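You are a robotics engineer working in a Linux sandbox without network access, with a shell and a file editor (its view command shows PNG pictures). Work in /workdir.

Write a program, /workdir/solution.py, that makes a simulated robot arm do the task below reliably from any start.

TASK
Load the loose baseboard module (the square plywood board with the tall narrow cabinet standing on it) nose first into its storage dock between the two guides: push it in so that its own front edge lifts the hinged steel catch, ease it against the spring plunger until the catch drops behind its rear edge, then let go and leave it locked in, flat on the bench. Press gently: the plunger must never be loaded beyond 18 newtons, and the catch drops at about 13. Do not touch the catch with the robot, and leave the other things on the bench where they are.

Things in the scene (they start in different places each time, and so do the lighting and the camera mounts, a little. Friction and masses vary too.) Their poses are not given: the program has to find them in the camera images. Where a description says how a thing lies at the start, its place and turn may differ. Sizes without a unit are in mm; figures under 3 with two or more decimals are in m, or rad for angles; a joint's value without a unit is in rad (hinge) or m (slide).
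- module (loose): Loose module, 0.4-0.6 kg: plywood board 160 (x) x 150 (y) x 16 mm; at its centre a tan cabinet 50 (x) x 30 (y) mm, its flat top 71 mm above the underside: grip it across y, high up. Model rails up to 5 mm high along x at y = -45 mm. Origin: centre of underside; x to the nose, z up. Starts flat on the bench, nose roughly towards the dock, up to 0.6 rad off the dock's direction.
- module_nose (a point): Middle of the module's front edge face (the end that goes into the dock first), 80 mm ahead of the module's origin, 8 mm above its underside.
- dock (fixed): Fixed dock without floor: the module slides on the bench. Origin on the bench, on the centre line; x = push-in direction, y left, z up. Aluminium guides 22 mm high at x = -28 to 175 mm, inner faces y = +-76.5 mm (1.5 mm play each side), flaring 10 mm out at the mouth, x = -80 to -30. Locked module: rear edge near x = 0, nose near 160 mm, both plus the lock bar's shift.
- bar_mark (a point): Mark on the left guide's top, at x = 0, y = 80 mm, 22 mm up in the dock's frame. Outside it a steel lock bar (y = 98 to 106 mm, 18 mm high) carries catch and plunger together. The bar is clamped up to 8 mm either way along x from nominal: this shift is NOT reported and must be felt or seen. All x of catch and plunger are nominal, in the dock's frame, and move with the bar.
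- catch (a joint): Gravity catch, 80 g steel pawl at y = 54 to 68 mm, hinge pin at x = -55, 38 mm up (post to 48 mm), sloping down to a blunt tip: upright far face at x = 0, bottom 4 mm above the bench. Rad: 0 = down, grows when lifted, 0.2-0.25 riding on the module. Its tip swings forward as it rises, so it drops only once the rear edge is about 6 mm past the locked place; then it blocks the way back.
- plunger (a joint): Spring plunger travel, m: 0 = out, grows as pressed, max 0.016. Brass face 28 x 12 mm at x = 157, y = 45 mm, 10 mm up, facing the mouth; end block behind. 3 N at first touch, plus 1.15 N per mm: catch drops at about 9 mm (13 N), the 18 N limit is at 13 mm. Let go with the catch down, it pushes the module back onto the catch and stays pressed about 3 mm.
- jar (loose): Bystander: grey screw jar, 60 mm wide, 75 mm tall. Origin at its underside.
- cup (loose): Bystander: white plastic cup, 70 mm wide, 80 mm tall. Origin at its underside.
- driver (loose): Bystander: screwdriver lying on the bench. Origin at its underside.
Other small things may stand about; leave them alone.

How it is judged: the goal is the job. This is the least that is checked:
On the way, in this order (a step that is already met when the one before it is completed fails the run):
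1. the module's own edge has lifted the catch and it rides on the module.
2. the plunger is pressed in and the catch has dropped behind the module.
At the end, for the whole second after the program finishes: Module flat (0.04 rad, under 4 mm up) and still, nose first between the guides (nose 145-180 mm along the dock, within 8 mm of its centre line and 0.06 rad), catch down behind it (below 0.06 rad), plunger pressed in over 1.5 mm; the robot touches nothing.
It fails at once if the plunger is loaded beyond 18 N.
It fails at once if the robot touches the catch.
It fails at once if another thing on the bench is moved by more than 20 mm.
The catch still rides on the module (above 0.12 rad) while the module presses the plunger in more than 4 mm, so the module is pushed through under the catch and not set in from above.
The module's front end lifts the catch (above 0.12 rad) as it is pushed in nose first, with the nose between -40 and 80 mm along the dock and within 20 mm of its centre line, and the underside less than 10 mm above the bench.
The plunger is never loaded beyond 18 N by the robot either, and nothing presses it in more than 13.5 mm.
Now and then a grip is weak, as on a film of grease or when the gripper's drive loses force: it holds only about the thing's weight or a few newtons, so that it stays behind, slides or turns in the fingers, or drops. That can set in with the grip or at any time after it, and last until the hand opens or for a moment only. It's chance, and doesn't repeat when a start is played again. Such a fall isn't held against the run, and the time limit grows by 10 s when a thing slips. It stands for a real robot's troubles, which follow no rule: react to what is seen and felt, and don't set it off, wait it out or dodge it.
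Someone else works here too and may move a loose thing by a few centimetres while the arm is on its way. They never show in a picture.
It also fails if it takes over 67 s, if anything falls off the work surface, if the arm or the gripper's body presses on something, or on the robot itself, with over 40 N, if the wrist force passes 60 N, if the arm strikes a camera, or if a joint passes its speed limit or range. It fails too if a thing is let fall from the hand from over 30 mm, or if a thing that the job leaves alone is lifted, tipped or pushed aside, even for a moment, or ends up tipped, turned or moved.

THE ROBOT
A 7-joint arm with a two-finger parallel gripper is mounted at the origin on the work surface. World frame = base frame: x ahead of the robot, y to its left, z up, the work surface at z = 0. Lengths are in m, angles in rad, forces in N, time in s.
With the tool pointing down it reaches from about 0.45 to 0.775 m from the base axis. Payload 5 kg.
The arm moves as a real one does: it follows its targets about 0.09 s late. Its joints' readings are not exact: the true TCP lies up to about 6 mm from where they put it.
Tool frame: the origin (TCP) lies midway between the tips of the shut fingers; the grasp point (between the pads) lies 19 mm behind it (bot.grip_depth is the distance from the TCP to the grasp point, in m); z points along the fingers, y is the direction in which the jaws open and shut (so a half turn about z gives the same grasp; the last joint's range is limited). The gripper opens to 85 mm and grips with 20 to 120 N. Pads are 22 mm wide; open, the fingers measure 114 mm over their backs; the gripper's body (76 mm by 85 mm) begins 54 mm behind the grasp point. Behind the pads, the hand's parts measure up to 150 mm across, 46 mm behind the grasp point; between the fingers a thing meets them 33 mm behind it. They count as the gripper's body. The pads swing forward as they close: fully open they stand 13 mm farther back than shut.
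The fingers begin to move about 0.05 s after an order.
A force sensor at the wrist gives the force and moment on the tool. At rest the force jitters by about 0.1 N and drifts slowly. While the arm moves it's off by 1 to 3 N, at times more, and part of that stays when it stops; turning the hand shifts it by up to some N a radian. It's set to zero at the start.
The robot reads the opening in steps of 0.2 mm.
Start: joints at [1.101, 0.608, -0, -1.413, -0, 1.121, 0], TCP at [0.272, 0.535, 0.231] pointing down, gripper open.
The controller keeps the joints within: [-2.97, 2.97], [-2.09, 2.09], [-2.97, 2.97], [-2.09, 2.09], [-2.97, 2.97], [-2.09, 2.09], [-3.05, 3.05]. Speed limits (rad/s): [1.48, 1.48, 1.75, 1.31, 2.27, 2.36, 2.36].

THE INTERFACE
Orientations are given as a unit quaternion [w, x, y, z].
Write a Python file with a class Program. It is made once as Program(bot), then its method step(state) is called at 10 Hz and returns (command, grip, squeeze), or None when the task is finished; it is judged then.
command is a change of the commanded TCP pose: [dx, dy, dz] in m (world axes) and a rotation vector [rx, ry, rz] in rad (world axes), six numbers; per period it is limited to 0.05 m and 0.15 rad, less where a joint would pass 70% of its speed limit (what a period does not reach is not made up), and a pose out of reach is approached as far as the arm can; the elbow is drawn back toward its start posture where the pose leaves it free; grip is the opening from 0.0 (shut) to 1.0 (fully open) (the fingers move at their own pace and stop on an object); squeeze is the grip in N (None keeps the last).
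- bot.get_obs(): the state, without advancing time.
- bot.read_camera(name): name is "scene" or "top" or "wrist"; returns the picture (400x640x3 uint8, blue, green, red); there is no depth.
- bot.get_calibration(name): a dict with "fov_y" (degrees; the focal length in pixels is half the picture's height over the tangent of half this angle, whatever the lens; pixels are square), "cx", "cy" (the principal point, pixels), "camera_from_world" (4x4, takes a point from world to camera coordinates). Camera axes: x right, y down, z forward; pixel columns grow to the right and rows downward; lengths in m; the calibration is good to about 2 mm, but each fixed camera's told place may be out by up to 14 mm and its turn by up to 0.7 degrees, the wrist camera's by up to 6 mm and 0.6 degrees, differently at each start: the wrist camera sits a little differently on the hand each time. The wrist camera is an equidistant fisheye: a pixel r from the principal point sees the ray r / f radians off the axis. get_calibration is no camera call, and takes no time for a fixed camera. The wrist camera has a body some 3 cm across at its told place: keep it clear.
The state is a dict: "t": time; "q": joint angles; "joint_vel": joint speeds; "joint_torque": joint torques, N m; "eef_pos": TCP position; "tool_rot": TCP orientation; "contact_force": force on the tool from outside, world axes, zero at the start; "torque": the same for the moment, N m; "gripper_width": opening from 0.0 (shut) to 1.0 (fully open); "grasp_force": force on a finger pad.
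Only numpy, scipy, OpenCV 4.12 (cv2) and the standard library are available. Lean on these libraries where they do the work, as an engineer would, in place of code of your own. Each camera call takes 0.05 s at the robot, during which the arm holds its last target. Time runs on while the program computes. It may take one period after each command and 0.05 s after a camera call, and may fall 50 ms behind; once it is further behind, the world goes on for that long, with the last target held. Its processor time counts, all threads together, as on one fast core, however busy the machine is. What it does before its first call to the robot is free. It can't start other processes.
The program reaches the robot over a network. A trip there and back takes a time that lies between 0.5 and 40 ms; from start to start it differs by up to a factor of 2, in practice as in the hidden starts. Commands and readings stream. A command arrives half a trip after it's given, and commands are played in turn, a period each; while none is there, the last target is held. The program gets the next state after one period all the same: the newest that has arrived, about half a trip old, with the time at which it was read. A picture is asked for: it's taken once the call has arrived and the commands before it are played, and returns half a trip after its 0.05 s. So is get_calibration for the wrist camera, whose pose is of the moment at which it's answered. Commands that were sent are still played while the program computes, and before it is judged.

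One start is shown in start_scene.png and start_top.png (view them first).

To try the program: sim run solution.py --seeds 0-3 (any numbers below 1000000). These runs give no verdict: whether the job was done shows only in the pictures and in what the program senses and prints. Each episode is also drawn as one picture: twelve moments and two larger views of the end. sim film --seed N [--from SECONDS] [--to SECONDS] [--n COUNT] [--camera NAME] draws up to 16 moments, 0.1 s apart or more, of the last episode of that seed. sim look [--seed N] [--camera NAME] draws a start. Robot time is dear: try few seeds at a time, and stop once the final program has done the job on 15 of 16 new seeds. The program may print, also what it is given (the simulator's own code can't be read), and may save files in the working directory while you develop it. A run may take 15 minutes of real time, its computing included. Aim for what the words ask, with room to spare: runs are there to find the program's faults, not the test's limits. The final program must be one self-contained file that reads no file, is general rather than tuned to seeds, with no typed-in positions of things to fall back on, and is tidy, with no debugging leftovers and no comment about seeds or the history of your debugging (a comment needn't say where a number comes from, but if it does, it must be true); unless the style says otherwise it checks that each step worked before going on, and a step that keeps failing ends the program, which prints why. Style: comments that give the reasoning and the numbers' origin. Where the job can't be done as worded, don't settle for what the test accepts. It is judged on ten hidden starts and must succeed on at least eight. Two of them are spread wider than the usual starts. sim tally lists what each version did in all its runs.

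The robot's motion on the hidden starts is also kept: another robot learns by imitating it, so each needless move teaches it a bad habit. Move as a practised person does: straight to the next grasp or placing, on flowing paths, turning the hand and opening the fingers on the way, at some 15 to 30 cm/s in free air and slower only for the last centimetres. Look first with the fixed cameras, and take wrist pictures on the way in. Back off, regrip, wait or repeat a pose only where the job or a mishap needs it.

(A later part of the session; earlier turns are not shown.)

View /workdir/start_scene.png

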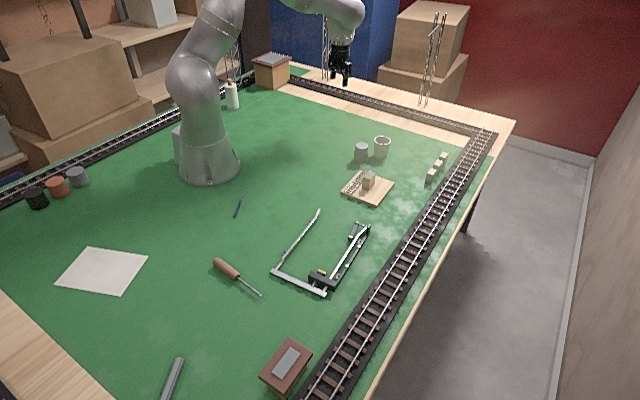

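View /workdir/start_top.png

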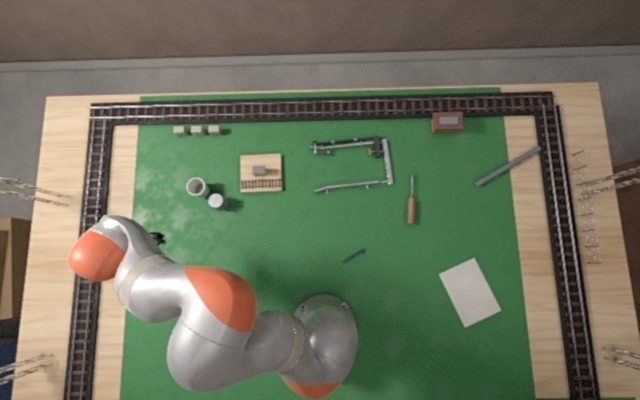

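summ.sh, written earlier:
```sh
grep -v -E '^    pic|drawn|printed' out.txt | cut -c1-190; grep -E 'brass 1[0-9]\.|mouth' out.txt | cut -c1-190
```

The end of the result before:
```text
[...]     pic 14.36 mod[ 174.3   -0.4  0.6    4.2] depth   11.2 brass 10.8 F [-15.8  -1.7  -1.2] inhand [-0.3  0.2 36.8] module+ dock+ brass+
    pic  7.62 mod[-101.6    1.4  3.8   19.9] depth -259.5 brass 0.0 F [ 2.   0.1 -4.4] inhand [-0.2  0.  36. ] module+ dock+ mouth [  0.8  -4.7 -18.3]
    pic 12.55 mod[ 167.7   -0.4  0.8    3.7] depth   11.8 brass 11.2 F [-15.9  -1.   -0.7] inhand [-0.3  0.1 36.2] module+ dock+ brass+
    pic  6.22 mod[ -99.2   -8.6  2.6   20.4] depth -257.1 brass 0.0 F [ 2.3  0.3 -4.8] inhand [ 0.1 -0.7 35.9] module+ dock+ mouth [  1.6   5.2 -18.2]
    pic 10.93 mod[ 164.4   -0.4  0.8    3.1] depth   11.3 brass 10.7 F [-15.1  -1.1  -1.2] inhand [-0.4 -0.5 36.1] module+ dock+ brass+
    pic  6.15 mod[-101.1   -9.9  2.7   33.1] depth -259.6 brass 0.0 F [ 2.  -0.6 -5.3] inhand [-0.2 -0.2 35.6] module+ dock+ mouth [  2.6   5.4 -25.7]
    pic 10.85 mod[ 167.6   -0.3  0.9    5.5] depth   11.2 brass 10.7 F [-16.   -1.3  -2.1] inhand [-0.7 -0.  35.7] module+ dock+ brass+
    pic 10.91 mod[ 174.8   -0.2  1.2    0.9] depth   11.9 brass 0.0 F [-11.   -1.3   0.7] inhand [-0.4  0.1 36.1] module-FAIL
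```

```bash
cd /workdir && wc -l solution.py && cat solution.py
```

```bash
cd /workdir && sim tally | tail -40; cat summ.sh; cat p3_dev.py
```

```text
924 solution.py
"""Load the baseboard module into its dock.

The top camera gives the first guess. The wrist camera is turned to lead the hand, since from behind
the gripper would hide the dock. It then sees the module's nose, the guides and the plunger in the
same pictures, so the errors of its mount and of the arm drop out of the measures that matter.
The wrist force guards the moves, and any mishap leads to a new grip where the module lies.

Units are m, rad, N and s; shapes and edges are written in mm. A "pose" is (x, y, z, yaw).
"""
import itertools

import cv2
import numpy as np
from scipy.interpolate import PchipInterpolator
from scipy.spatial.transform import Rotation

cv2.setNumThreads(1)  # all threads' time counts, so more of them gain nothing

MM = 1e-3
DT = 0.1


class Failure(Exception):
    """Ends the program."""


class Mishap(Exception):
    """Calls for a new grip."""


class Blocked(Mishap):
    """The plunger is solid from the first touch."""


# ------------------------------------------------------------------------------------- geometry


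def turn(yaw):
    return np.array([[np.cos(yaw), -np.sin(yaw)], [np.sin(yaw), np.cos(yaw)]])


def wrap(angle):
    return (angle + np.pi) % (2 * np.pi) - np.pi


def smooth(u):
    u = np.clip(u, 0, 1)
    return u * u * (3 - 2 * u)


def rigid(shift, rotvec=(0, 0, 0)):
    frame = np.eye(4)
    frame[:3, :3] = cv2.Rodrigues(np.array(rotvec, float))[0]
    frame[:3, 3] = shift
    return frame


def flat(x, y, yaw):
    return rigid((x, y, 0), (0, 0, yaw))


def pose_of(frame):
    return np.r_[frame[:3, 3], np.arctan2(frame[1, 0], frame[0, 0])]


def tool_frame(state):
    return rigid(state["eef_pos"], Rotation.from_quat(np.roll(state["tool_rot"], -1)).as_rotvec())


def apply(frame, points):
    return points @ frame[:3, :3].T + frame[:3, 3]


def project(lens, points, fisheye):
    """Pixels of points given in the camera's frame."""
    focal = 200 / np.tan(np.radians(lens["fov_y"]) / 2)
    radius = np.hypot(points[..., 0], points[..., 1]) + 1e-9
    scale = np.arctan2(radius, points[..., 2]) / radius if fisheye else 1 / points[..., 2]
    return points[..., :2] * (focal * scale)[..., None] + (lens["cx"], lens["cy"])


def sample(image, pixels):
    return cv2.remap(image, pixels.astype(np.float32), None, cv2.INTER_LINEAR,
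                     borderMode=cv2.BORDER_REPLICATE)


class Grid:
    """Square cells on a level plane of some frame; rows run along y, columns along x."""

    def __init__(self, low, high, cell, z):
        self.low, self.cell = np.array(low, float), cell
        x, y = np.meshgrid(np.arange(low[0], high[0], cell), np.arange(low[1], high[1], cell))
        self.points = np.dstack([x, y, np.full_like(x, z)]).astype(np.float32)

    def cells(self, xy):
        return (xy - self.low) / self.cell

    def match(self, image, shape, yaws=(0.0,), near=(0, 0), within=np.inf):
        """Best (score, x, y, yaw) of a shape: rectangles (x0, x1, y0, y1, weight), drawn in turn."""
        allowed = np.uint8(np.abs(self.points[..., :2] - near).max(axis=2) <= within)
        reach = max(np.hypot(x, y) for r in shape for x in r[:2] for y in r[2:4]) * MM
        size, fine = 2 * int(reach / self.cell) + 5, 3
        best = (-np.inf,)
        for yaw in yaws:
            mask = np.zeros((size * fine, size * fine), np.float32)
            for x0, x1, y0, y1, weight in shape:
                corners = np.array([[x0, y0], [x1, y0], [x1, y1], [x0, y1]]) * MM @ turn(yaw).T
                corners = (corners / self.cell + size / 2) * fine - 0.5
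                cv2.fillConvexPoly(mask, np.int32(np.round(corners * 16)), weight, cv2.LINE_8, 4)
            mask = cv2.resize(mask, (size, size), interpolation=cv2.INTER_AREA)
            scores = cv2.filter2D(np.float32(image), -1, mask / mask[mask > 0].sum(),
                                  borderType=cv2.BORDER_CONSTANT)
            _, score, _, cell = cv2.minMaxLoc(scores, allowed)
            best = max(best, (score, *(self.low + np.array(cell) * self.cell), yaw))
        return best


# --------------------------------------------------------------------------------- what is seen
# Sizes are the task's, except these, measured in wrist pictures: the guides' tops and the brass
# are 8 mm across, the guides' feet lie at x = -31 to -9 and 129 to 151, the end block at about
# x = 180 to 198 and the dock's cross bar at about x = 213 to 229.

# Shapes for the coarse search: a negative surround, then the thing itself.
BOARD_SHAPE = [(-95, 95, -90, 90, -1), (-80, 80, -75, 75, 1)]
BRASS_SHAPE = [(-9, 9, -19, 19, -0.6), (-4, 4, -14, 14, 1)]
DOCK_SHAPE = [(-100, 245, -110, 130, -0.4), (-80, 215, -86, -77, 1), (-80, 215, 77, 86, 1),
              (-60, 195, 86, 106, 1), (213, 229, -88, 88, 1), (180, 198, 25, 100, 1)]
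FLARE_SHAPE = [(-90, 0, side * 66, side * 102, -0.25) for side in (-1, 1)] + [
    (x, x + 10, side * (76.5 + flare), side * (84.5 + flare), 1)
    for side in (-1, 1) for x, flare in zip(range(-80, 0, 10), (9, 7, 5, 3, 1, 0, 0, 0))]


def about(shape, x):
    """The shape with its origin moved forward to x."""
    return [(x0 - x, x1 - x, *rest) for x0, x1, *rest in shape]


def edge(start, end, outward, count):
    """Rows of (point, direction along, direction outward) on a straight edge."""
    start, end = np.array(start) * MM, np.array(end) * MM
    along = (end - start) / np.linalg.norm(end - start)
    return [(point, along, outward) for point in np.linspace(start, end, count)]


def rim(x0, x1, y0, y1, z, spacing):
    rows = []
    for x, out in ((x0, -1), (x1, 1)):
        rows += edge((x, y0 + 2, z), (x, y1 - 2, z), (out, 0, 0), int((y1 - y0) / spacing))
    for y, out in ((y0, -1), (y1, 1)):
        rows += edge((x0 + 2, y, z), (x1 - 2, y, z), (0, out, 0), int((x1 - x0) / spacing))
    return np.array(rows)


def dock_edges():
    """The guides' tops and tips, and the right guide's feet, which fix the place along the dock."""
    rows = []
    for side in (-1, 1):
        for y, out in ((76.5, -side), (84.5, side)):
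            rows += edge((-25, side * y, 22), (170, side * y, 22), (0, out, 0), 30)
            rows += edge((-77, side * (y + 9.4), 22), (-33, side * (y + 0.6), 22), (0, out, 0), 10)
        rows += edge((-80, side * 88.5, 22), (-79.2, side * 92.5, 22), (-1, 0, 0), 4)
    for x, out in ((-31, -1), (-9, 1), (129, -1), (151, 1)):
        rows += edge((x, -100, 3), (x, -96, 3), (out, 0, 0), 4)
    return np.array(rows)


def pad_edges():
    """Tip and far side of the open pads' inner faces, in the tool's frame."""
    rows = []
    for y in (-42.5, 42.5):
        rows += edge((-8, y, -13), (8, y, -13), (0, 0, 1), 8)
        rows += edge((-11, y, -16), (-11, y, -34), (-1, 0, 0), 8)
    return np.array(rows)


DOCK_EDGES, PAD_EDGES = dock_edges(), pad_edges()
BOARD_EDGES = rim(-80, 80, -75, 75, 16, spacing=4)
BRASS_EDGES = rim(157, 165, 31, 59, 16, spacing=2)
BRASS_BACK = BRASS_EDGES[BRASS_EDGES[:, 2, 0] > 0]

# Where the wrist camera sees past the gripper.
CLEAR = np.zeros((400, 640), np.float32)
CLEAR[4:-4, 4:-4] = 1
cv2.fillPoly(CLEAR, [np.int32([(0, 400), (0, 330), (70, 280), (160, 232), (395, 232), (475, 295),
                               (510, 400)])], 0)


def colours(picture):
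    """Two colour ratios, which shadows hardly change, for finding things; and for each body's
    edges a plain mix of channels that is higher on it than beside it (ratios would shift an edge)."""
    b, g, r = cv2.split(cv2.GaussianBlur(picture.astype(np.float32), (0, 0), 0.8))
    total, grey, warm = b + g + r + 30, np.minimum(r, b), r + 0.3 * (r - b)
    return {"tan": (r - b) / total, "green": (2 * g - r - b) / total,
            "module": warm, "brass": warm, "dock": grey - np.abs(r - b), "hand": 0.65 * grey - g}


def wood(tan):
    """+1 for plywood and brass, -1 for mat and steel."""
    return np.clip((tan - 0.05) / 0.0375, -1, 1)


def misleading(points):
    """Places in the dock where the catch hides the board, or the brass looks like more of it."""
    x, y = points[..., 0] / MM, points[..., 1] / MM
    return (x > -70) & (x < 15) & (y > 48) & (y < 95) | (x > 140) & (y > 25) & (y < 65)


def find_steps(image, at, normal, reach):
    """How far along each normal the image falls most steeply, and whether that is a true edge."""
    offsets = np.arange(-reach - 1, reach + 1.1, 0.5)
    profile = sample(image, at[:, None] + normal[:, None] * offsets[:, None])
    fall, offsets = profile[:, :-4] - profile[:, 4:], offsets[2:-2]
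    peak = np.clip(np.argmax(fall * np.exp(-0.5 * (offsets / reach) ** 2), axis=1), 1, len(offsets) - 2)
    before, top, after = (fall[np.arange(len(peak)), peak + k] for k in (-1, 0, 1))
    vertex = (after - before) / (2 * np.maximum(2 * top - before - after, 1e-6))  # of their parabola
    miss = offsets[peak] + 0.5 * np.clip(vertex, -1, 1)
    return miss, (top > 10) & (np.abs(miss) < reach - 0.5)


def survey(picture, lens):
    """Module and dock (x, y, yaw) in the top camera's picture, and a map of how bare the mat is."""
    grid = Grid((0.2, -0.6), (0.9, 0.6), 4 * MM, 18 * MM)  # the bench in front of the arm
    images = colours(sample(picture, project(lens, apply(lens["camera_from_world"], grid.points), False)))
    bare = images["green"] / np.median(images["green"])  # 1 on the mat, 0 on grey things
    tan = np.maximum(wood(images["tan"]), 0)

    score, x, y, yaw = grid.match(tan, BOARD_SHAPE, np.arange(0, np.pi / 2, 0.05))
    if score < 0.4:
        raise Failure("the top camera shows no module")

    def rail_brightness(heading):
        track = np.c_[np.linspace(-70, 70, 30), np.full(30, -45)] * MM @ turn(heading).T + (x, y)
        return np.mean(sample(images["module"], grid.cells(track)[None]))

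    # The board is nearly square: its dark rails, right of the middle, tell which edge is the nose.
    module = np.array([x, y, wrap(min(yaw + np.arange(4) * np.pi / 2, key=rail_brightness))])

    grey, shape = np.clip((0.8 - bare) / 0.6, 0, 1) * (1 - tan), about(DOCK_SHAPE, 70)
    yaw = grid.match(grey, shape, module[2] + np.arange(-1.2, 1.21, 0.1))[3]
    score, x, y, yaw = grid.match(grey, shape, yaw + np.arange(-0.06, 0.061, 0.015))
    if score < 0.3:
        raise Failure("the top camera shows no dock")
    return module, np.r_[(x, y) - turn(yaw) @ (70 * MM, 0), yaw], grid, bare


class Scene:
    """What is known of the scene: an iterated Kalman filter on edges in the wrist pictures."""

    # The state: small errors (shift, turn) of the camera's mount, the hand and the module, then the
    # dock's (x, y, yaw), the bar's shift and the plunger's travel.
    MOUNT, HAND, MODULE, DOCK = slice(0, 6), slice(6, 12), slice(12, 18), slice(18, 21)
    BAR, TRAVEL = 21, 22

    def __init__(self, lens, tool, module, dock):
        self.lens, self.tool = lens, tool
        self.mount = np.linalg.inv(lens["camera_from_world"] @ tool)
        self.module, self.held = flat(*module), False
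        self.x = np.zeros(23)
        self.x[self.DOCK] = dock
        # Spreads follow the task's error bounds: mount 6 mm and 0.6 degrees, arm 6 mm, bar 8 mm.
        spread = np.r_[[3 * MM] * 3, [0.006] * 3, [3 * MM] * 3, [0.003] * 3,
                       5 * MM, 5 * MM, 0, 0, 0, 0.03, 5 * MM, 5 * MM, 0.02, 6 * MM, 0]
        self.cov = np.diag(spread ** 2 + 1e-12)
        for axis in (0, 1):  # the top camera's error, up to some 30 mm, is common to module and dock
            both = [self.MODULE.start + axis, self.DOCK.start + axis]
            self.cov[np.ix_(both, both)] += (15 * MM) ** 2

    def frames(self, x=None):
        x = self.x if x is None else x

        def nudged(frame, error):
            moved = rigid((0, 0, 0), error[3:]) @ frame
            moved[:3, 3] = frame[:3, 3] + error[:3]
            return moved

        hand, module = nudged(self.tool, x[self.HAND]), nudged(self.module, x[self.MODULE])
        dock, mount = flat(*x[self.DOCK]), x[self.MOUNT]
        return {"hand": hand, "camera": hand @ self.mount @ rigid(mount[:3], mount[3:]),
                "module": hand @ module if self.held else module,
                "dock": dock, "brass": dock @ rigid((x[self.BAR] + x[self.TRAVEL], 0, 0))}

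    def between(self, parent, child, x=None):
        frames = self.frames(x)
        return np.linalg.inv(frames[parent]) @ frames[child]

    def loosen(self, part, spread):
        index = np.arange(len(self.x))[part]
        self.cov[index, index] += np.square(spread)

    def move_hand(self, tool, doubt=0.0):
        """The arm's error drifts slowly along its way; doubt is that of the picture's moment."""
        way = np.linalg.norm(tool[:3, 3] - self.tool[:3, 3])
        swing = abs(wrap(pose_of(tool)[3] - pose_of(self.tool)[3]))
        shift = 0.2 * MM + doubt + way * np.array([0.01, 0.01, 0.005])
        self.loosen(self.HAND, np.r_[shift, 0.0005 + 0.005 * way + np.array([0, 0, 0.004 * swing])])
        self.tool = tool

    def place_module(self, frame, held, spread):
        """Start the module's estimate anew, in the hand's frame if it is held."""
        self.module = np.linalg.inv(self.frames()["hand"]) @ frame if held else frame
        self.held = held
        self.x[self.MODULE] = self.cov[self.MODULE] = self.cov[:, self.MODULE] = 0
        self.loosen(self.MODULE, spread)

    def lay_module(self, frame):
        x, y, _, yaw = pose_of(frame)
        self.place_module(flat(x, y, yaw), False, [4 * MM, 4 * MM, 0.3 * MM, 0.002, 0.002, 0.04])

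    def plan_view(self, image, grid, frame):
        """A wrist picture laid out on a grid in some frame, and which cells it truly shows."""
        view = (np.linalg.inv(self.frames()["camera"]) @ frame).astype(np.float32)
        pixels = project(self.lens, apply(view, grid.points), True)
        return sample(image, pixels), sample(CLEAR, pixels) > 0.99

    def fit(self, images, body, edges, reaches, least):
        """Fit a body's edges, searching ever less far (in pixels) across them.

        The result is kept only if at least so many points, and most of those in view, agree with it.
        """
        points, along, outward = edges.transpose(1, 0, 2)

        def pixels(x, where=points):
            return project(self.lens, apply(self.between("camera", body, x), where), True)

        x, at = self.x, pixels(self.x)
        normal = (pixels(x, points + along * MM) - at)[:, ::-1] * (1, -1)
        normal /= np.linalg.norm(normal, axis=1)[:, None]
        normal *= np.sign(np.sum(normal * (pixels(x, points + outward * MM) - at), axis=1))[:, None]
        slopes = np.array([np.sum((pixels(x + d) - at) * normal, axis=1) / 1e-5
                           for d in np.eye(len(x)) * 1e-5]).T
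        prior = np.linalg.inv(self.cov)
        for reach in reaches:
            at = pixels(x)
            visible = (sample(CLEAR, at[None])[0] > 0.99) | (body == "hand")
            miss, found = find_steps(images[body], at, normal, reach)
            found &= visible
            step = np.zeros_like(x)
            # Cauchy weights. Neighbouring points share their errors, so each counts as good to 1 pixel.
< truncated lines 340-660 >
...ing by pictures on the way."""
        start, opening, goal = self.command, self.grip, Follower(self.grasp_pose())
        way, ramp = goal.value - start, 0.6
        over = max(np.linalg.norm(way[:2]) / 0.25, abs(way[3]) / 1.35, 0.3) + ramp  # above the cabinet
        end = over + 0.6
        times = np.linspace(0, over, 100)
        progress = np.cumsum(smooth(times / ramp) * smooth((over - times) / ramp))
        sink = PchipInterpolator([-1, 0, over - 0.3, over + 0.15, end, end + 1],
                                 [start[2], start[2], min(start[2], CLEAR_Z), 70 * MM, GRIP_Z, GRIP_Z])
        looks = [t for t in (over - 0.8, over - 0.2, end - 0.2) if t > 0.3]
        clock, pace = 0.0, 1.0
        while clock < end or np.abs(self.grasp_pose() - goal.value)[:2].max() > 1.5 * MM:
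            aim = goal.follow(self.grasp_pose())
            astray = np.linalg.norm((self.grasp_pose() - aim)[:2])
            # Low down, a module that was moved is caught up with before the fingers go deeper.
            pace += np.clip((0.3 if clock > over - 0.3 and astray > 8 * MM else 1.0) - pace, -0.4, 0.3)
            clock += pace * DT
            pose = start + (aim - start) * np.interp(clock, times, progress / progress[-1])
            pose[2] = sink(clock) + (aim[2] - GRIP_Z) * smooth(clock / over)
            yield self.move(pose)

            if clock < over - 0.1:
                self.free_force = self.state["contact_force"]
            elif self.felt()[2] > 10:
                self.grip = opening
                yield self.move(np.r_[self.command[:2], self.state["eef_pos"][2] + 10 * MM, self.command[3]])
                raise Mishap("a finger came down on something")
            if looks and clock >= looks[0]:
                looks.pop(0)
                images = self.look(0.06, 0.24)
                if images is None and len(looks) < 2:
                    raise Mishap("the module isn't where it was")
                if len(looks) == 1:
                    self.near_view = images["green"], self.scene.frames()
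                if not looks and opening == 1 and np.linalg.norm((self.grasp_pose() - aim)[:3]) < 4 * MM:
                    self.grip = 0.0  # from fully open, the fingers take longer than the arm to settle

    def grasp(self):
        scene = self.scene
        if self.grip == AJAR:
            yield self.hold()  # from here they close in 0.2 s, and must not catch the arm still sinking
        self.grip = 0.0
        for _ in range(20):
            width = self.state["gripper_width"] * 85
            if width > 36:
                self.free_force = self.state["contact_force"]
            yield self.hold()
            if width < 36 and abs(width - self.state["gripper_width"] * 85) < 0.85:
                break
        self.width, self.trail = self.state["gripper_width"] * 85, []
        if not 26 < self.width < 35:
            raise Mishap("the fingers didn't close on the cabinet")
        if self.look(0.02, 0.06) is None:
            raise Mishap("the module isn't seen in the hand")
        scene.place_module(scene.frames()["module"], True, [MM, MM, 0.3 * MM, 0.002, 0.002, 0.01])
        self.seat = scene.between("hand", "module")

    def let_go(self):
        """Open the hand; the module is then flat on the bench about where it was held."""
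        self.scene.move_hand(tool_frame(self.state))
        self.scene.lay_module(self.scene.frames()["module"])
        self.grip = max(AJAR, self.grip)
        for _ in range(10):
            yield self.hold()
            if self.state["gripper_width"] * 85 > 40:
                return
        raise Failure("the hand doesn't open")

    def regrip(self):
        """Open and find the module: re-centre if it is still between the fingers, else go over the top."""
        yield self.hold()  # the arm comes to rest first
        yield from self.let_go()
        if self.lean > 0.03:
            raise Failure("the module is too close to the arm's base to be gripped anew")
        seen = self.look(0.06, 0.42) is not None
        shift = self.grasp_pose() - self.command
        along, across = turn(-self.grasp_pose()[3]) @ shift[:2]
        if seen and np.all(np.abs([along, across, *shift[2:]]) < (35 * MM, 10 * MM, 10 * MM, 0.35)):
            yield from self.glide(shift, 3 + int(np.linalg.norm(shift * (1, 1, 1, 0.05)) / (10 * MM)))
            return

        # A module that isn't seen has stayed behind, hidden by the hand: look back along the way.
        back = np.zeros(4)
        if not seen and self.trail:
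            behind = [pose for pose in self.trail if np.linalg.norm((pose - self.trail[-1])[:2]) > 70 * MM]
            back[:2] = ((behind or self.trail[:1])[-1] - self.command)[:2]
            self.scene.x[Scene.MODULE][:2] += back[:2]
            self.trail = []
        start = self.command
        height = np.clip(start[2] + (0 if seen else 0.06), CLEAR_Z + 0.03, 0.25)
        for k in range(1, 11):
            yield self.move(start + np.array([0, 0, height - start[2], 0]) * smooth(k / 8)
                            + back * smooth((k - 3) / 7))
        if self.look(0.14, 0.72) is None:
            raise Mishap("the module isn't seen from above")
        # Fully open, the fingers' backs (57 mm out) could reach the catch (54 mm) or its pin.
        self.grip = 1.0 if self.nose()[0] < -40 * MM else AJAR
        yield from self.reach()

    def withdraw(self):
        yield from self.let_go()
        yield from self.glide((0, 0, max(CLEAR_Z - self.command[2], 0), 0), 7)

    # ---- into the dock

    def anchors(self):
        """All that turns a module's pose in the dock into a command: dock, hold and arm error."""
        frames, tool = self.scene.frames(), self.scene.tool
        module = pose_of(frames["module"])
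        hold = pose_of(frames["hand"]) - module
        upright = flat(0, 0, pose_of(tool)[3])[:3, :3] @ np.diag([1, -1, -1]) @ tool[:3, :3].T
        hold[:3] = upright @ hold[:3]  # as it would be without the lean
        hold[:2], hold[3] = turn(-module[3]) @ hold[:2], wrap(hold[3])
        return np.r_[self.scene.x[Scene.DOCK], hold, self.arm_error()]

    def steer(self, x, y, z, yaw):
        """The command that puts the module at a pose in the dock's frame."""
        # The arm yields only 1 mm to 12-35 N, so the hand gives way when the board bears on a guide
        # or on the bench by more than the sensor's error. (Hanging free, it pulls down by 4-6 N.)
        _, side, up = self.felt()
        bearing = np.array([side - np.clip(side, -3, 3), max(up - 2, 0)])
        self.relief = np.clip(self.relief + bearing * 0.01 * MM, -3 * MM, 3 * MM)
        y, z = (y, z) + self.relief
        dock, hold, error = np.split(self.anchor.value, [3, 7])
        xy = dock[:2] + turn(dock[2]) @ (x, y) + turn(dock[2] + yaw) @ hold[:2]
        pose = np.r_[xy, z + hold[2], dock[2] + yaw + hold[3]] - error

        # A dock close to the base is beyond the folded elbow with the tool upright. Leaning the hand
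        # outward about the board's left edge moves the wrist, 0.33 m above that edge, back into reach.
        radius = np.linalg.norm(pose[:2])
        outward = (turn(-pose[3]) @ pose[:2])[1] / radius
        lean = max(INNER_REACH - radius, 0) / (0.33 * max(outward, 0.5))
        if lean > MOST_LEAN:
            raise Failure("the way into the dock is too close to the arm's base")
        pose[:3] += lean * np.r_[turn(pose[3]) @ (0, hold[2] - 8 * MM), 75 * MM]
        self.trail.append(self.command)
        return self.move(pose, lean)

    def check_grip(self):
        if abs(self.state["gripper_width"] * 85 - self.width) > 3:
            raise Mishap("the cabinet has left the pads or turned in them")
        if self.state["grasp_force"] < 0.5 * SQUEEZE:
            raise Mishap("the grip has gone weak")

    def check_way(self):
        """Carrying takes up to some 7 N when the hand speeds up; much more is a collision."""
        if np.linalg.norm(self.felt()[:2]) > 12:
            here = self.state["eef_pos"][:2]  # the arm is behind its command
            back = (here - self.command[:2]) / (np.linalg.norm(here - self.command[:2]) + 1e-9)
            yield self.move(np.r_[here + back * 4 * MM, self.command[2:]])
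            raise Mishap("the module has run into something")

    def look_ahead(self):
        """A picture with the module in hand: has it slipped, and where are guides and plunger?"""
        images = self.look(0.04, 0.12)
        if images is None:
            raise Mishap("the module isn't seen in the hand")
        if not self.plunger_seen and self.nose()[0] > 115 * MM:
            self.plunger_seen = self.scene.find_plunger(images)
        slip = np.linalg.norm((self.scene.between("hand", "module") - self.seat) @ (NOSE, 0, 0, 1))
        if slip > SLIP:
            raise Mishap(f"the module has slipped {slip / MM:.0f} mm in the fingers")
        return images

    def route(self):
        """The path onto the centre line, and a measure along it that goes on as the nose's place."""
        start = pose_of(self.scene.between("dock", "module"))[[0, 1, 3]]
        if start[0] > ENTRY and abs(self.nose()[1]) < 12 * MM and abs(start[2]) < 0.3:
            path = np.array([start, [start[0], 0, 0]])  # already in the mouth: only square it up
        else:
            path = plan_path(start, self.free_room(), self.scene.frames()["dock"])
        # A turn counts as the way that the board's corners, 0.11 m out, travel.
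        marks = np.r_[0, np.cumsum(np.linalg.norm(np.diff(path, axis=0) * (1, 1, 0.11), axis=1) + 1e-9)]
        return path, marks + path[-1, 0] + NOSE - marks[-1]

    def carry(self):
        """One flowing move: to the mouth, under the catch and on until just before the plunger."""
        self.anchor, self.relief = Follower(self.anchors()), np.zeros(2)
        path, marks = self.route()
        # Pictures: once under way, at first sight of the flares, near their throat, past the catch,
        # and with the plunger in view but, at any shift of the bar, not yet reached.
        looks = [x * MM for x in (-100, -60, 30, 132) if x * MM > marks[0]]
        if marks[0] < -220 * MM:
            looks.insert(0, marks[0] + 50 * MM)
        place, speed, lift, waited, forces = marks[0], 0.0, 0.0, 0, []
        for tick in itertools.count(1):
            # The nose stops short of whatever hasn't been seen yet.
            stop = self.face() - 3 * MM if self.plunger_seen else 142 * MM if self.mouth_seen else -88 * MM
            speed = min(speed_limit(place + speed * DT, stop), speed + 0.5 * DT, 0.02 * tick ** 2)
            # The flares narrow by 1 in 5: the nose goes in no further than its side error allows.
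            self.scene.move_hand(tool_frame(self.state))
            in_flares = max(marks[-1], -95 * MM) < place < -25 * MM
            if in_flares and abs(self.nose()[1]) > 2 * MM + (-30 * MM - place) / 5:
                speed, waited = 0.0, waited + 1
                if waited > 10:
                    raise Mishap("the nose can't be brought onto the dock's centre line")
            place = min(place + speed * DT, max(stop, place))

            x, y, yaw = (np.interp(place, marks, column) for column in path.T)
            lift = min(np.interp(place, (-100 * MM, -30 * MM), (CARRY_GAP, DOCK_GAP)), lift + 1.5 * MM)
            self.anchor.follow(self.anchors())
            yield self.steer(x + max(place - marks[-1], 0), y, lift, yaw)
            self.check_grip()
            yield from self.check_way()
            forces.append(self.felt()[0])

            if place >= stop and self.plunger_seen:
                break
            if place >= stop or looks and place >= looks[0]:
                looks = [mark for mark in looks if mark > place]
                seen = self.mouth_seen, self.plunger_seen
                self.look_ahead()
                if place >= stop and seen == (self.mouth_seen, self.plunger_seen):
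                    raise Mishap(f"the dock's {'plunger' if self.mouth_seen else 'mouth'} isn't seen")
        if place < self.face() - MM:  # the sensor's zero wanders with the arm's motion: take it anew
            self.free_force = self.free_force + self.scene.frames()["dock"][:3, 0] * np.mean(forces[-3:])
        return max(place, marks[-1])

    def press(self, place):
        """Press the plunger in by sight, while the force bars going further than is safe.

        The anchors stay as they are, so that this loop alone makes up what a picture finds missing.
        """
        give, friction, advance, yields = GIVE, 0.0, 2 * MM, False
        for _ in range(40):
            self.scene.move_hand(tool_frame(self.state))
            depth, load = self.depth(), -self.felt()[0]
            excess = load - PRELOAD - SPRING * max(depth, 0)
            if excess > 8:
                yield self.steer(place - NOSE - 1.5 * MM, 0, DOCK_GAP, 0)
                reason = f"the plunger doesn't yield ({load:.0f} N at {depth / MM:.1f} mm)"
                raise Mishap(reason) if yields else Blocked(reason)

            # The last advance has yet to show in the readings, so it is taken off what remains.
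            ahead = min(PRESS + give - depth, (MOST_LOAD + friction - load) / SPRING) - advance
            there = abs(advance) < 0.6 * MM and ahead < 0.25 * MM
            # With the bar far back, the plunger's stem can butt on the dock's cross bar. So until the
            # plunger is felt to yield, each step must keep below the limit against a solid stop too.
            yields = yields or depth > 2.2 * MM and excess < 4
            most = 2 * MM
            if not yields:
                clear = max(-0.4 * MM - depth, 0) - advance
                most = min(most, max(clear, 0.45 * MM), clear + (MOST_LOAD - 1 - load) / ARM_STIFFNESS)
            advance = max(min(0.7 * ahead, most), -0.5 * MM)
            place += advance
            yield self.steer(place - NOSE, 0, DOCK_GAP, 0)
            self.check_grip()

            if there:
                load, images = -self.felt()[0], self.look_ahead()
                travel = self.scene.see_travel(images, self.depth() - GIVE)
                if travel > PRESS - 0.6 * MM:
                    return
                give, advance = self.depth() - travel, 0.0
                friction = np.clip(load - PRELOAD - SPRING * travel, 0, 6)
        raise Mishap("the plunger won't go in far enough")

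    def check_lock(self):
        """Only a dropped catch keeps the plunger pressed, by about 3 mm, once the hand has let go."""
        images = self.look(0.05, 0.0)
        if images is None:
            raise Mishap("the module isn't seen in the dock")
        travel = self.scene.see_travel(images, max(self.depth(), 0))
        if travel < 1.8 * MM:
            raise Mishap("the catch hasn't held the module")
        print(f"The module is locked in; the plunger rests {travel / MM:.1f} mm pressed.")
```

```text
versions 1-3: 16 runs
version 4, dev.py: 1 runs, on seeds 1; peak wrist force 13 N, highest fall 0 mm, largest shift of a thing to be left alone 0 mm
version 5, dev.py: 1 runs, on seeds 1; peak wrist force 50 N, highest fall 0 mm, largest shift of a thing to be left alone 0 mm
version 6, dev.py: 2 runs, on seeds 1-2; peak wrist force 29 N, highest fall 0 mm, largest shift of a thing to be left alone 0 mm
version 7, dev.py: 1 runs, on seeds 2; peak wrist force 17 N, highest fall 0 mm, largest shift of a thing to be left alone 0 mm
version 8, dev.py: 4 runs, on seeds 2-5; peak wrist force 45 N, highest fall 0 mm, largest shift of a thing to be left alone 0 mm
version 9, dev.py: 8 runs, on seeds 6-13; peak wrist force 21 N, highest fall 0 mm, largest shift of a thing to be left alone 0 mm
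version 10, probe.py: 1 runs, on seeds 11; peak wrist force 20 N, highest fall 0 mm, largest shift of a thing to be left alone 0 mm
version 11, dev.py: 6 runs, on seeds 11,35,60,68,114,131; peak wrist force 62 N, highest fall 0 mm, largest shift of a thing to be left alone 0 mm
version 12, dev.py: 3 runs, on seeds 34-35,60; peak wrist force 16 N, highest fall 0 mm, largest shift of a thing to be left alone 0 mm
version 13, fault.py: 2 runs, on seeds 7,41; peak wrist force 66 N, highest fall 1 mm, largest shift of a thing to be left alone 0 mm
version 14, fault.py: 2 runs, on seeds 10,41; peak wrist force 16 N, highest fall 1 mm, largest shift of a thing to be left alone 0 mm
version 15, dev.py: 6 runs, on seeds 0,68,85,87,151,156; peak wrist force 16 N, highest fall 0 mm, largest shift of a thing to be left alone 0 mm
The program as it stands hasn't run.
grep -v -E '^    pic|drawn|printed' out.txt | cut -c1-190; grep -E 'brass 1[0-9]\.|mouth' out.txt | cut -c1-190


import pickle, time, os
_fit = Scene.fit
def fit(s, images, body, *a, **k):
    r = _fit(s, images, body, *a, **k); s.note = getattr(s, 'note', '') + ' ' + body + ('+' if r else '-FAIL'); return r
Scene.fit = fit
_fm = Scene.find_mouth
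def fm(s, images):
    b = s.frames()['dock']; r = _fm(s, images)
    if r: s.note += ' mouth %s' % (pose_of(np.linalg.inv(b) @ s.frames()['dock'])[[0, 1, 3]] * 1e3).round(1)
    return r
Scene.find_mouth = fm
_P = Program
class Program(_P):
    def __init__(s, bot):
        s.log = []; s.pending = None; super().__init__(bot)
    def picture(s):
        s.flush(); r = super().picture(); s.pending = s.state['t']; return r
    def let_go(s):
        s.flush(); yield from super().let_go()
    def flush(s):
        if s.pending is None: return
        sc = s.scene; m = pose_of(sc.between('dock', 'module'))
        print(f"pic {s.pending:5.2f} mod[{m[0]*1e3+80:6.1f} {m[1]*1e3:6.1f} {m[2]*1e3:4.1f} {m[3]*1e3:6.1f}] depth {s.depth()*1e3:6.1f} brass {sc.x[22]*1e3:.1f} F {s.felt().round(1)} inhand {(sc.between('hand','module')[:3,3]*1e3).round(1)}" + getattr(sc, 'note', '')); sc.note = ''; s.pending = None
    def step(s, st):
        t = time.process_time(); r = super().step(st); t = time.process_time() - t
        s.flush(); s.log.append(dict(st, cmd=s.command.copy(), cpu=t, lean=s.lean, dock=s.scene.x[18:].copy()))
        if r is None:
            name = '/workdir/data/r_%d_%d.pkl' % (time.time() % 1e6, os.getpid())
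            pickle.dump(dict(log=s.log), open(name, 'wb')); print(name, 'bar', s.scene.x[21].round(4), 'gmax', round(max(l['grasp_force'] for l in s.log)), 'lean %.3f' % max(l['lean'] for l in s.log))
        return r
```

```bash
cd /workdir && sed -n 338,662p solution.py
```

```text
            # Cauchy weights. Neighbouring points share their errors, so each counts as good to 1 pixel.
            for scale in np.geomspace(reach, 0.2 * reach, 6):
                weight = found / (1 + ((miss - slopes @ step) / scale) ** 2)
                total = prior + slopes.T @ (slopes * weight[:, None])
                step = np.linalg.solve(total, slopes.T @ (weight * miss) + prior @ (self.x - x))
            x = x + step
        agree = np.sum(found & (np.abs(miss - slopes @ step) < 1.2))
        if agree < max(least, 0.6 * visible.sum()):
            return False
        self.x, self.cov = x, np.linalg.inv(total)
        return True

    def match_module(self, images, reach, twist, height=16 * MM):
        """The module's frame to a cell of 3 mm, searched about where it is thought to be."""
        grid = Grid((-reach - 0.11,) * 2, (reach + 0.11,) * 2, 3 * MM, height)
        frame = self.frames()["module"]
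        tan, shown = self.plan_view(images["tan"], grid, frame)
        shown &= ~misleading(apply(self.between("dock", "module"), grid.points))
        yaws = np.arange(-twist, twist + 0.01, 0.06)
        score, x, y, yaw = grid.match(wood(tan) * shown, BOARD_SHAPE, yaws, within=reach)
        return frame @ flat(x, y, yaw) if score > 0.2 else None

    def see_module(self, images, reach, twist):
        """It may have been moved, or have slipped, so each picture finds it afresh."""
        frame = self.match_module(images, reach, twist)
        if frame is None:
            return False
        kept = self.module, self.x.copy(), self.cov.copy()
        jump = pose_of(np.linalg.inv(self.frames()["module"]) @ frame)
        if not self.held:
            self.lay_module(frame)
        elif np.hypot(*jump[:2]) > 4 * MM or abs(jump[3]) > 0.07:  # more than the search's own steps
            self.place_module(frame, True, [4 * MM, 4 * MM, MM, 0.01, 0.01, 0.04])
        else:
            self.loosen(self.MODULE, [3 * MM, 3 * MM, 0.3 * MM, 0.002, 0.002, 0.03])
        hidden = misleading(apply(self.between("dock", "module"), BOARD_EDGES[:, 0]))
        if self.fit(images, "module", BOARD_EDGES[~hidden], (10, 5, 3), least=28):
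            return True
        self.module, self.x, self.cov = kept
        return False

    def find_mouth(self, images):
        """First sight of the flares, which may lie some 20 mm from where they were expected."""
        grid = Grid((-0.13, -0.14), (0.03, 0.14), 1.5 * MM, 22 * MM)
        dock = self.frames()["dock"]
        metal, shown = self.plan_view(images["dock"], grid, dock)
        tips = grid.cells(np.array([[x, y] for x in (-85, -62) for y in (-88, 88)]) * MM)
        if self.frames()["camera"][2, 3] > 0.28 or not sample(np.uint8(shown), tips[None]).all():
            return False  # too far off, or out of view
        contrast = np.clip((metal - np.median(metal[shown])) / 60, -0.3, 1) * shown
        _, x, y, _ = grid.match(contrast, about(FLARE_SHAPE, -50), near=(-50 * MM, 0), within=33 * MM)
        kept = self.x.copy(), self.cov.copy()
        self.x[self.DOCK][:2] = apply(dock, np.array([x + 50 * MM, y, 0]))[:2]
        self.loosen(self.DOCK, [5 * MM, 5 * MM, 0.02])
        if self.fit(images, "dock", DOCK_EDGES, (10, 10, 5, 3), least=14):
            return True
        self.x, self.cov = kept
        return False

    def find_plunger(self, images):
        """The bar's shift, from the brass while nothing presses it."""
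        grid = Grid((0.14, 0.02), (0.183, 0.07), 0.5 * MM, 16 * MM)
        tan, shown = self.plan_view(images["tan"], grid, self.frames()["dock"])
        ahead = grid.points[..., 0] > self.between("dock", "module")[0, 3] + 82 * MM
        self.x[self.BAR] = grid.match(wood(tan) * (shown & ahead), BRASS_SHAPE)[1] - 161 * MM
        self.loosen([self.BAR], 3 * MM)
        return self.fit(images, "brass", BRASS_EDGES, (4, 3), least=18) and abs(self.x[self.BAR]) < 13 * MM

    def see_travel(self, images, guess):
        """The plunger's travel, from the back of the brass; the guess if that isn't made out."""
        self.x[self.TRAVEL] = guess
        self.loosen([self.TRAVEL], 3 * MM)
        self.fit(images, "brass", BRASS_BACK, (5, 3), least=7)
        return self.x[self.TRAVEL]


# --------------------------------------------------------------------------- the way to the dock

NOSE = 80 * MM
ENTRY = -100 * MM - NOSE  # the module's middle where it must be in line: nose 20 mm before the flares
FLOOR = Grid((-0.75, -0.45), (0.1, 0.45), 3 * MM, 16 * MM)  # in the dock's frame
OUTLINE = rim(-80, 80, -75, 75, 0, spacing=14)[:, 0, :2]


def under_board(module, margin):
    """The floor's cells that a module, given in the dock's frame, covers."""
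    local = np.abs(apply(np.linalg.inv(module), FLOOR.points))
    return (local[..., 0] < 80 * MM + margin) & (local[..., 1] < 75 * MM + margin)


def plan_path(start, room, dock):
    """Places (x, y, yaw) in the dock's frame from start to the entry.

    Of a family of Bezier curves, with the turn made early or late, it takes the shortest and
    least bent that keeps the board's outline 18 mm from things (room: distance to the nearest).
    """
    u = np.linspace(0, 1, 25)
    basis = np.c_[(1 - u) ** 3, 3 * u * (1 - u) ** 2, 3 * u * u * (1 - u), u ** 3]
    here, end = start[:2], np.array([ENTRY, 0])
    span = max(np.linalg.norm(end - here), 0.06)
    paths = np.array([
        np.c_[basis @ [here, here + turn(heading) @ (lead * span, 0), end - (tail * span, 0), end],
              start[2] * (1 - smooth((u - begin) / (finish - begin)))]
        for heading, lead, tail, (begin, finish) in itertools.product(
            np.arange(12) * np.pi / 6, (0.25, 0.6), (0.12, 0.25, 0.45), ((0, 0.9), (0, 0.5), (0.35, 1)))])
    cos, sin = np.cos(paths[..., 2:]), np.sin(paths[..., 2:])
    outline = np.stack([paths[..., :1] + cos * OUTLINE[:, 0] - sin * OUTLINE[:, 1],
                        paths[..., 1:2] + sin * OUTLINE[:, 0] + cos * OUTLINE[:, 1]], axis=-1)
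    gap = sample(room, FLOOR.cells(outline).reshape(-1, len(OUTLINE), 2)).min(axis=1).reshape(len(paths), -1)
    legs = np.diff(paths[..., :2], axis=1)
    bends = wrap(np.diff(np.arctan2(legs[..., 1], legs[..., 0]), axis=1))
    radius = np.linalg.norm(paths[..., :2] @ dock[:2, :2].T + dock[:2, 3], axis=2)
    cost = (np.linalg.norm(legs, axis=2).sum(axis=1)
            + 0.1 * np.sum(bends ** 2, axis=1)
            + 0.3 * np.sum(np.diff(paths[..., 2], axis=1) ** 2, axis=1)
            + 0.1 * np.sum(np.maximum(1 - gap / (18 * MM), 0) ** 2, axis=1)
            + np.sum(np.maximum(0.44 - radius, 0), axis=1))  # the arm's inner reach
    best = np.argmin(cost)
    if gap[best].min() < min(3 * MM, gap[best, 0] / 2):
        raise Failure("no free way leads to the dock")
    return paths[best]


def speed_limit(nose, stop):
    """Brisk in the open, slow while the mouth is measured and entered, and slow near the plunger.

    Each zone is (from, to, speed) of the nose's place; the hand brakes for it at 0.3 m/s^2.
    """
    zones = [(-np.inf, np.inf, 0.22), (-105 * MM, -55 * MM, 0.07), (-55 * MM, np.inf, 0.15),
             (130 * MM, np.inf, 0.05), (stop, np.inf, 0.02)]
    return min(np.sqrt(speed ** 2 + 2 * 0.3 * max(begin - nose, 0)) for begin, end, speed in zones if nose < end)


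class Follower:
    """Two low-pass stages, so that a new estimate bends the path and doesn't break it."""

    def __init__(self, value):
        self.inner = self.value = value

    def follow(self, goal):
        self.inner = self.inner + 0.6 * (goal - self.inner)
        self.value = self.value + 0.6 * (self.inner - self.value)
        return self.value


# -------------------------------------------------------------------------------------- the job

GRIP_Z = 36 * MM  # TCP height: the pads' middle is then 16 mm below the cabinet's top
CLEAR_Z = 115 * MM  # over the cabinet (71 mm) and the cup (80 mm)
SQUEEZE = 55  # holds the moment of 16 N acting 45 mm below the pads; a much harder grip chatters
AJAR = 50 / 85  # frees the 30 mm cabinet; the fingers' backs (40 mm out) miss the catch (54 mm)
CARRY_GAP, DOCK_GAP = 3 * MM, 1.2 * MM  # just off the bench, whose friction would blur the force
SLIP = 4 * MM  # a shift of the nose in the hand that is well beyond the pads' give

PRELOAD, SPRING = 3.0, 1.15 / MM
PRESS = 11.2 * MM  # midway between the catch's drop (9 mm, 0.4 more at that gap) and the limit (13 mm)
GIVE = 0.6 * MM  # by which the nose is seen to lead the plunger's travel at that load
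MOST_LOAD = 17.0
ARM_STIFFNESS = 15 / MM  # along the dock, as measured against a solid stop

INNER_REACH = 0.416  # the elbow is at its limit with the wrist 0.412 m from the base's axis
MOST_LEAN = 0.11  # between the guides, the underside's middle is then 9.5 mm off the bench


class Program:
    def __init__(self, bot):
        self.bot = bot
        self.state = bot.get_obs()
        self.command = pose_of(tool_frame(self.state))
        self.lean = 0.0  # of the hand to its left, about its heading
        self.grip = 1.0
        self.free_force = np.zeros(3)  # the sensor's reading with nothing touching the hand

        self.scene = self.top_bare = self.near_view = None
        self.mouth_seen = self.plunger_seen = False

        # Of the present grip:
        self.seat = np.eye(4)  # the module in the hand's frame
        self.width = None
        self.anchor = None
        self.relief = np.zeros(2)  # how far the hand has given way, sideways and up
        self.trail = []  # the commands given

        self.script = self.run()

    def step(self, state):
        self.state = state
        try:
            return next(self.script, None)
        except Failure as reason:
            print(f"Stopped: {reason}.")
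            return None

    def run(self):
        self.first_look()
        mishaps = []
        while len(mishaps) < 10 and sum(isinstance(m, Blocked) for m in mishaps) < 2:
            try:
                yield from self.regrip() if mishaps else self.reach()
                yield from self.grasp()
                place = yield from self.carry()
                yield from self.press(place)
                yield from self.withdraw()
                self.check_lock()
                return
            except Mishap as mishap:
                print(f"{self.state['t']:.1f} s: {mishap}.")
                mishaps.append(mishap)
        yield from self.withdraw()
        raise Failure(f"the module is not locked in after {len(mishaps)} tries, as {mishaps[-1]}")

    # ---- moving

    def move(self, pose, lean=None):
        """One period's command towards a pose, within the controller's limits."""
        before = Rotation.from_euler("ZX", (self.command[3], -self.lean))
        change = pose - self.command
        change /= max(1, np.linalg.norm(change[:3]) / 0.04, abs(change[3]) / 0.145)
        self.command = self.command + change
        self.lean = self.lean if lean is None else lean
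        swing = Rotation.from_euler("ZX", (self.command[3], -self.lean)) * before.inv()
        return np.r_[change[:3], swing.as_rotvec()], self.grip, SQUEEZE

    def hold(self):
        return self.move(self.command)

    def glide(self, shift, periods):
        start = self.command
        for k in range(1, periods + 1):
            yield self.move(start + np.array(shift) * smooth(k / periods))

    # ---- looking and feeling

    def picture(self):
        """Take a wrist picture, and bring the hand's place in the scene to its moment."""
        before = self.bot.get_obs()
        picture = self.bot.read_camera("wrist")
        after = self.state = self.bot.get_obs()
        # The picture is of the start of the call's 0.05 s, the state that follows of their end.
        share = np.clip(1 - 0.05 / max(after["t"] - before["t"], 1e-3), 0, 1)
        first, last = tool_frame(before), tool_frame(after)
        swing = Rotation.from_matrix(last[:3, :3] @ first[:3, :3].T).as_rotvec()
        way = last[:3, 3] - first[:3, 3]
        tool = rigid((0, 0, 0), swing * share) @ first
        tool[:3, 3] = first[:3, 3] + way * share
        self.scene.move_hand(tool, doubt=0.05 * np.linalg.norm(way))
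        return colours(picture)

    def first_look(self):
        module, dock, grid, bare = survey(self.bot.read_camera("top"), self.bot.get_calibration("top"))
        # Kept relative to the dock, the map sheds the top camera's error along with it.
        self.top_bare = sample(bare, grid.cells(apply(flat(*dock), FLOOR.points)[..., :2]))
        self.top_bare[under_board(np.linalg.inv(flat(*dock)) @ flat(*module), 10 * MM)] = 1

        scene = self.scene = Scene(self.bot.get_calibration("wrist"), tool_frame(self.state), module, dock)
        images = self.picture()
        scene.fit(images, "hand", PAD_EDGES, (20, 8, 3), least=20)  # where the camera truly sits
        # The module, seen by both cameras, gives the top one's error. Seen from the side, the
        # board's outline takes in its edge faces, and so belongs to half its height.
        frame = scene.match_module(images, 0.05, 0.0, height=8 * MM)
        if frame is not None:
            for part in (Scene.MODULE, Scene.DOCK):
                scene.x[part][:2] += frame[:2, 3] - module[:2]

    def look(self, reach, twist):
        """Find the module, and the dock if in view, in a new picture. Returns it, or None."""
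        images = self.picture()
        if not self.scene.see_module(images, reach, twist):
            return None
        if not (self.mouth_seen and self.scene.fit(images, "dock", DOCK_EDGES, (8, 5, 3), least=14)):
            self.mouth_seen |= self.scene.find_mouth(images)
        return images

    def free_room(self):
        """Distance from each cell of the floor to the nearest thing."""
        taken = self.top_bare < 0.45
        if self.near_view is not None:
            green, then = self.near_view
            now = self.scene.frames()
            green, shown = self.scene.plan_view(
                green, FLOOR, now["camera"] @ np.linalg.inv(then["camera"]) @ now["dock"])
            board = under_board(np.linalg.inv(now["dock"]) @ then["module"], 7 * MM)
            grey = green < 0.35 * np.median(green[shown & ~board])
            # The wrist's view from above the module is newer and sharper. Glare also looks grey
            # to it, so it is believed only within 40 mm of things that the top camera saw.
            near = cv2.dilate(np.uint8(taken), cv2.getStructuringElement(cv2.MORPH_ELLIPSE, (27, 27))) > 0
            taken = np.where(shown, grey & near, taken) & ~board
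        taken = cv2.morphologyEx(np.uint8(taken), cv2.MORPH_OPEN, np.ones((2, 2), np.uint8)) > 0
        x, y = FLOOR.points[..., 0] / MM, FLOOR.points[..., 1] / MM
        taken |= (x > -80) & (np.abs(y) > 80) & (y > -95) & (y < 110)  # the guides and the lock bar
        return cv2.distanceTransform(np.uint8(~taken), cv2.DIST_L2, 5) * FLOOR.cell

    def arm_error(self):
        return self.scene.x[Scene.HAND][[0, 1, 2, 5]]

    def nose(self, across=0.0):
        """A point of the module's nose in the dock's frame."""
        return apply(self.scene.between("dock", "module"), np.array([NOSE, across, 10 * MM]))

    def face(self):
        """Where along the dock the plunger's face rests."""
        return 157 * MM + self.scene.x[Scene.BAR]

    def depth(self):
        """How far the nose is past that, on the plunger's line."""
        return self.nose(45 * MM)[0] - self.face()

    def felt(self):
        """The force on the hand, along the dock's axes."""
        return self.scene.frames()["dock"][:3, :3].T @ (self.state["contact_force"] - self.free_force)

    # ---- taking hold and letting go

    def grasp_pose(self):
        """The camera sits on the tool's x side, which is turned to the module's nose."""
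        x, y, _, yaw = pose_of(self.scene.frames()["module"])
        x, y = (x, y) + turn(yaw) @ (0, self.seat[1, 3])  # the jaws' true middle, from any grip before
        heading = self.scene.x[Scene.DOCK][2]
        return np.array([x, y, GRIP_Z, heading + wrap(yaw - heading)]) - self.arm_error()

    def reach(self):
        """Swing over to the module and down around its cabinet, correcting by pictures on the way."""
        start, opening, goal = self.command, self.grip, Follower(self.grasp_pose())
        way, ramp = goal.value - start, 0.6
        over = max(np.linalg.norm(way[:2]) / 0.25, abs(way[3]) / 1.35, 0.3) + ramp  # above the cabinet
```

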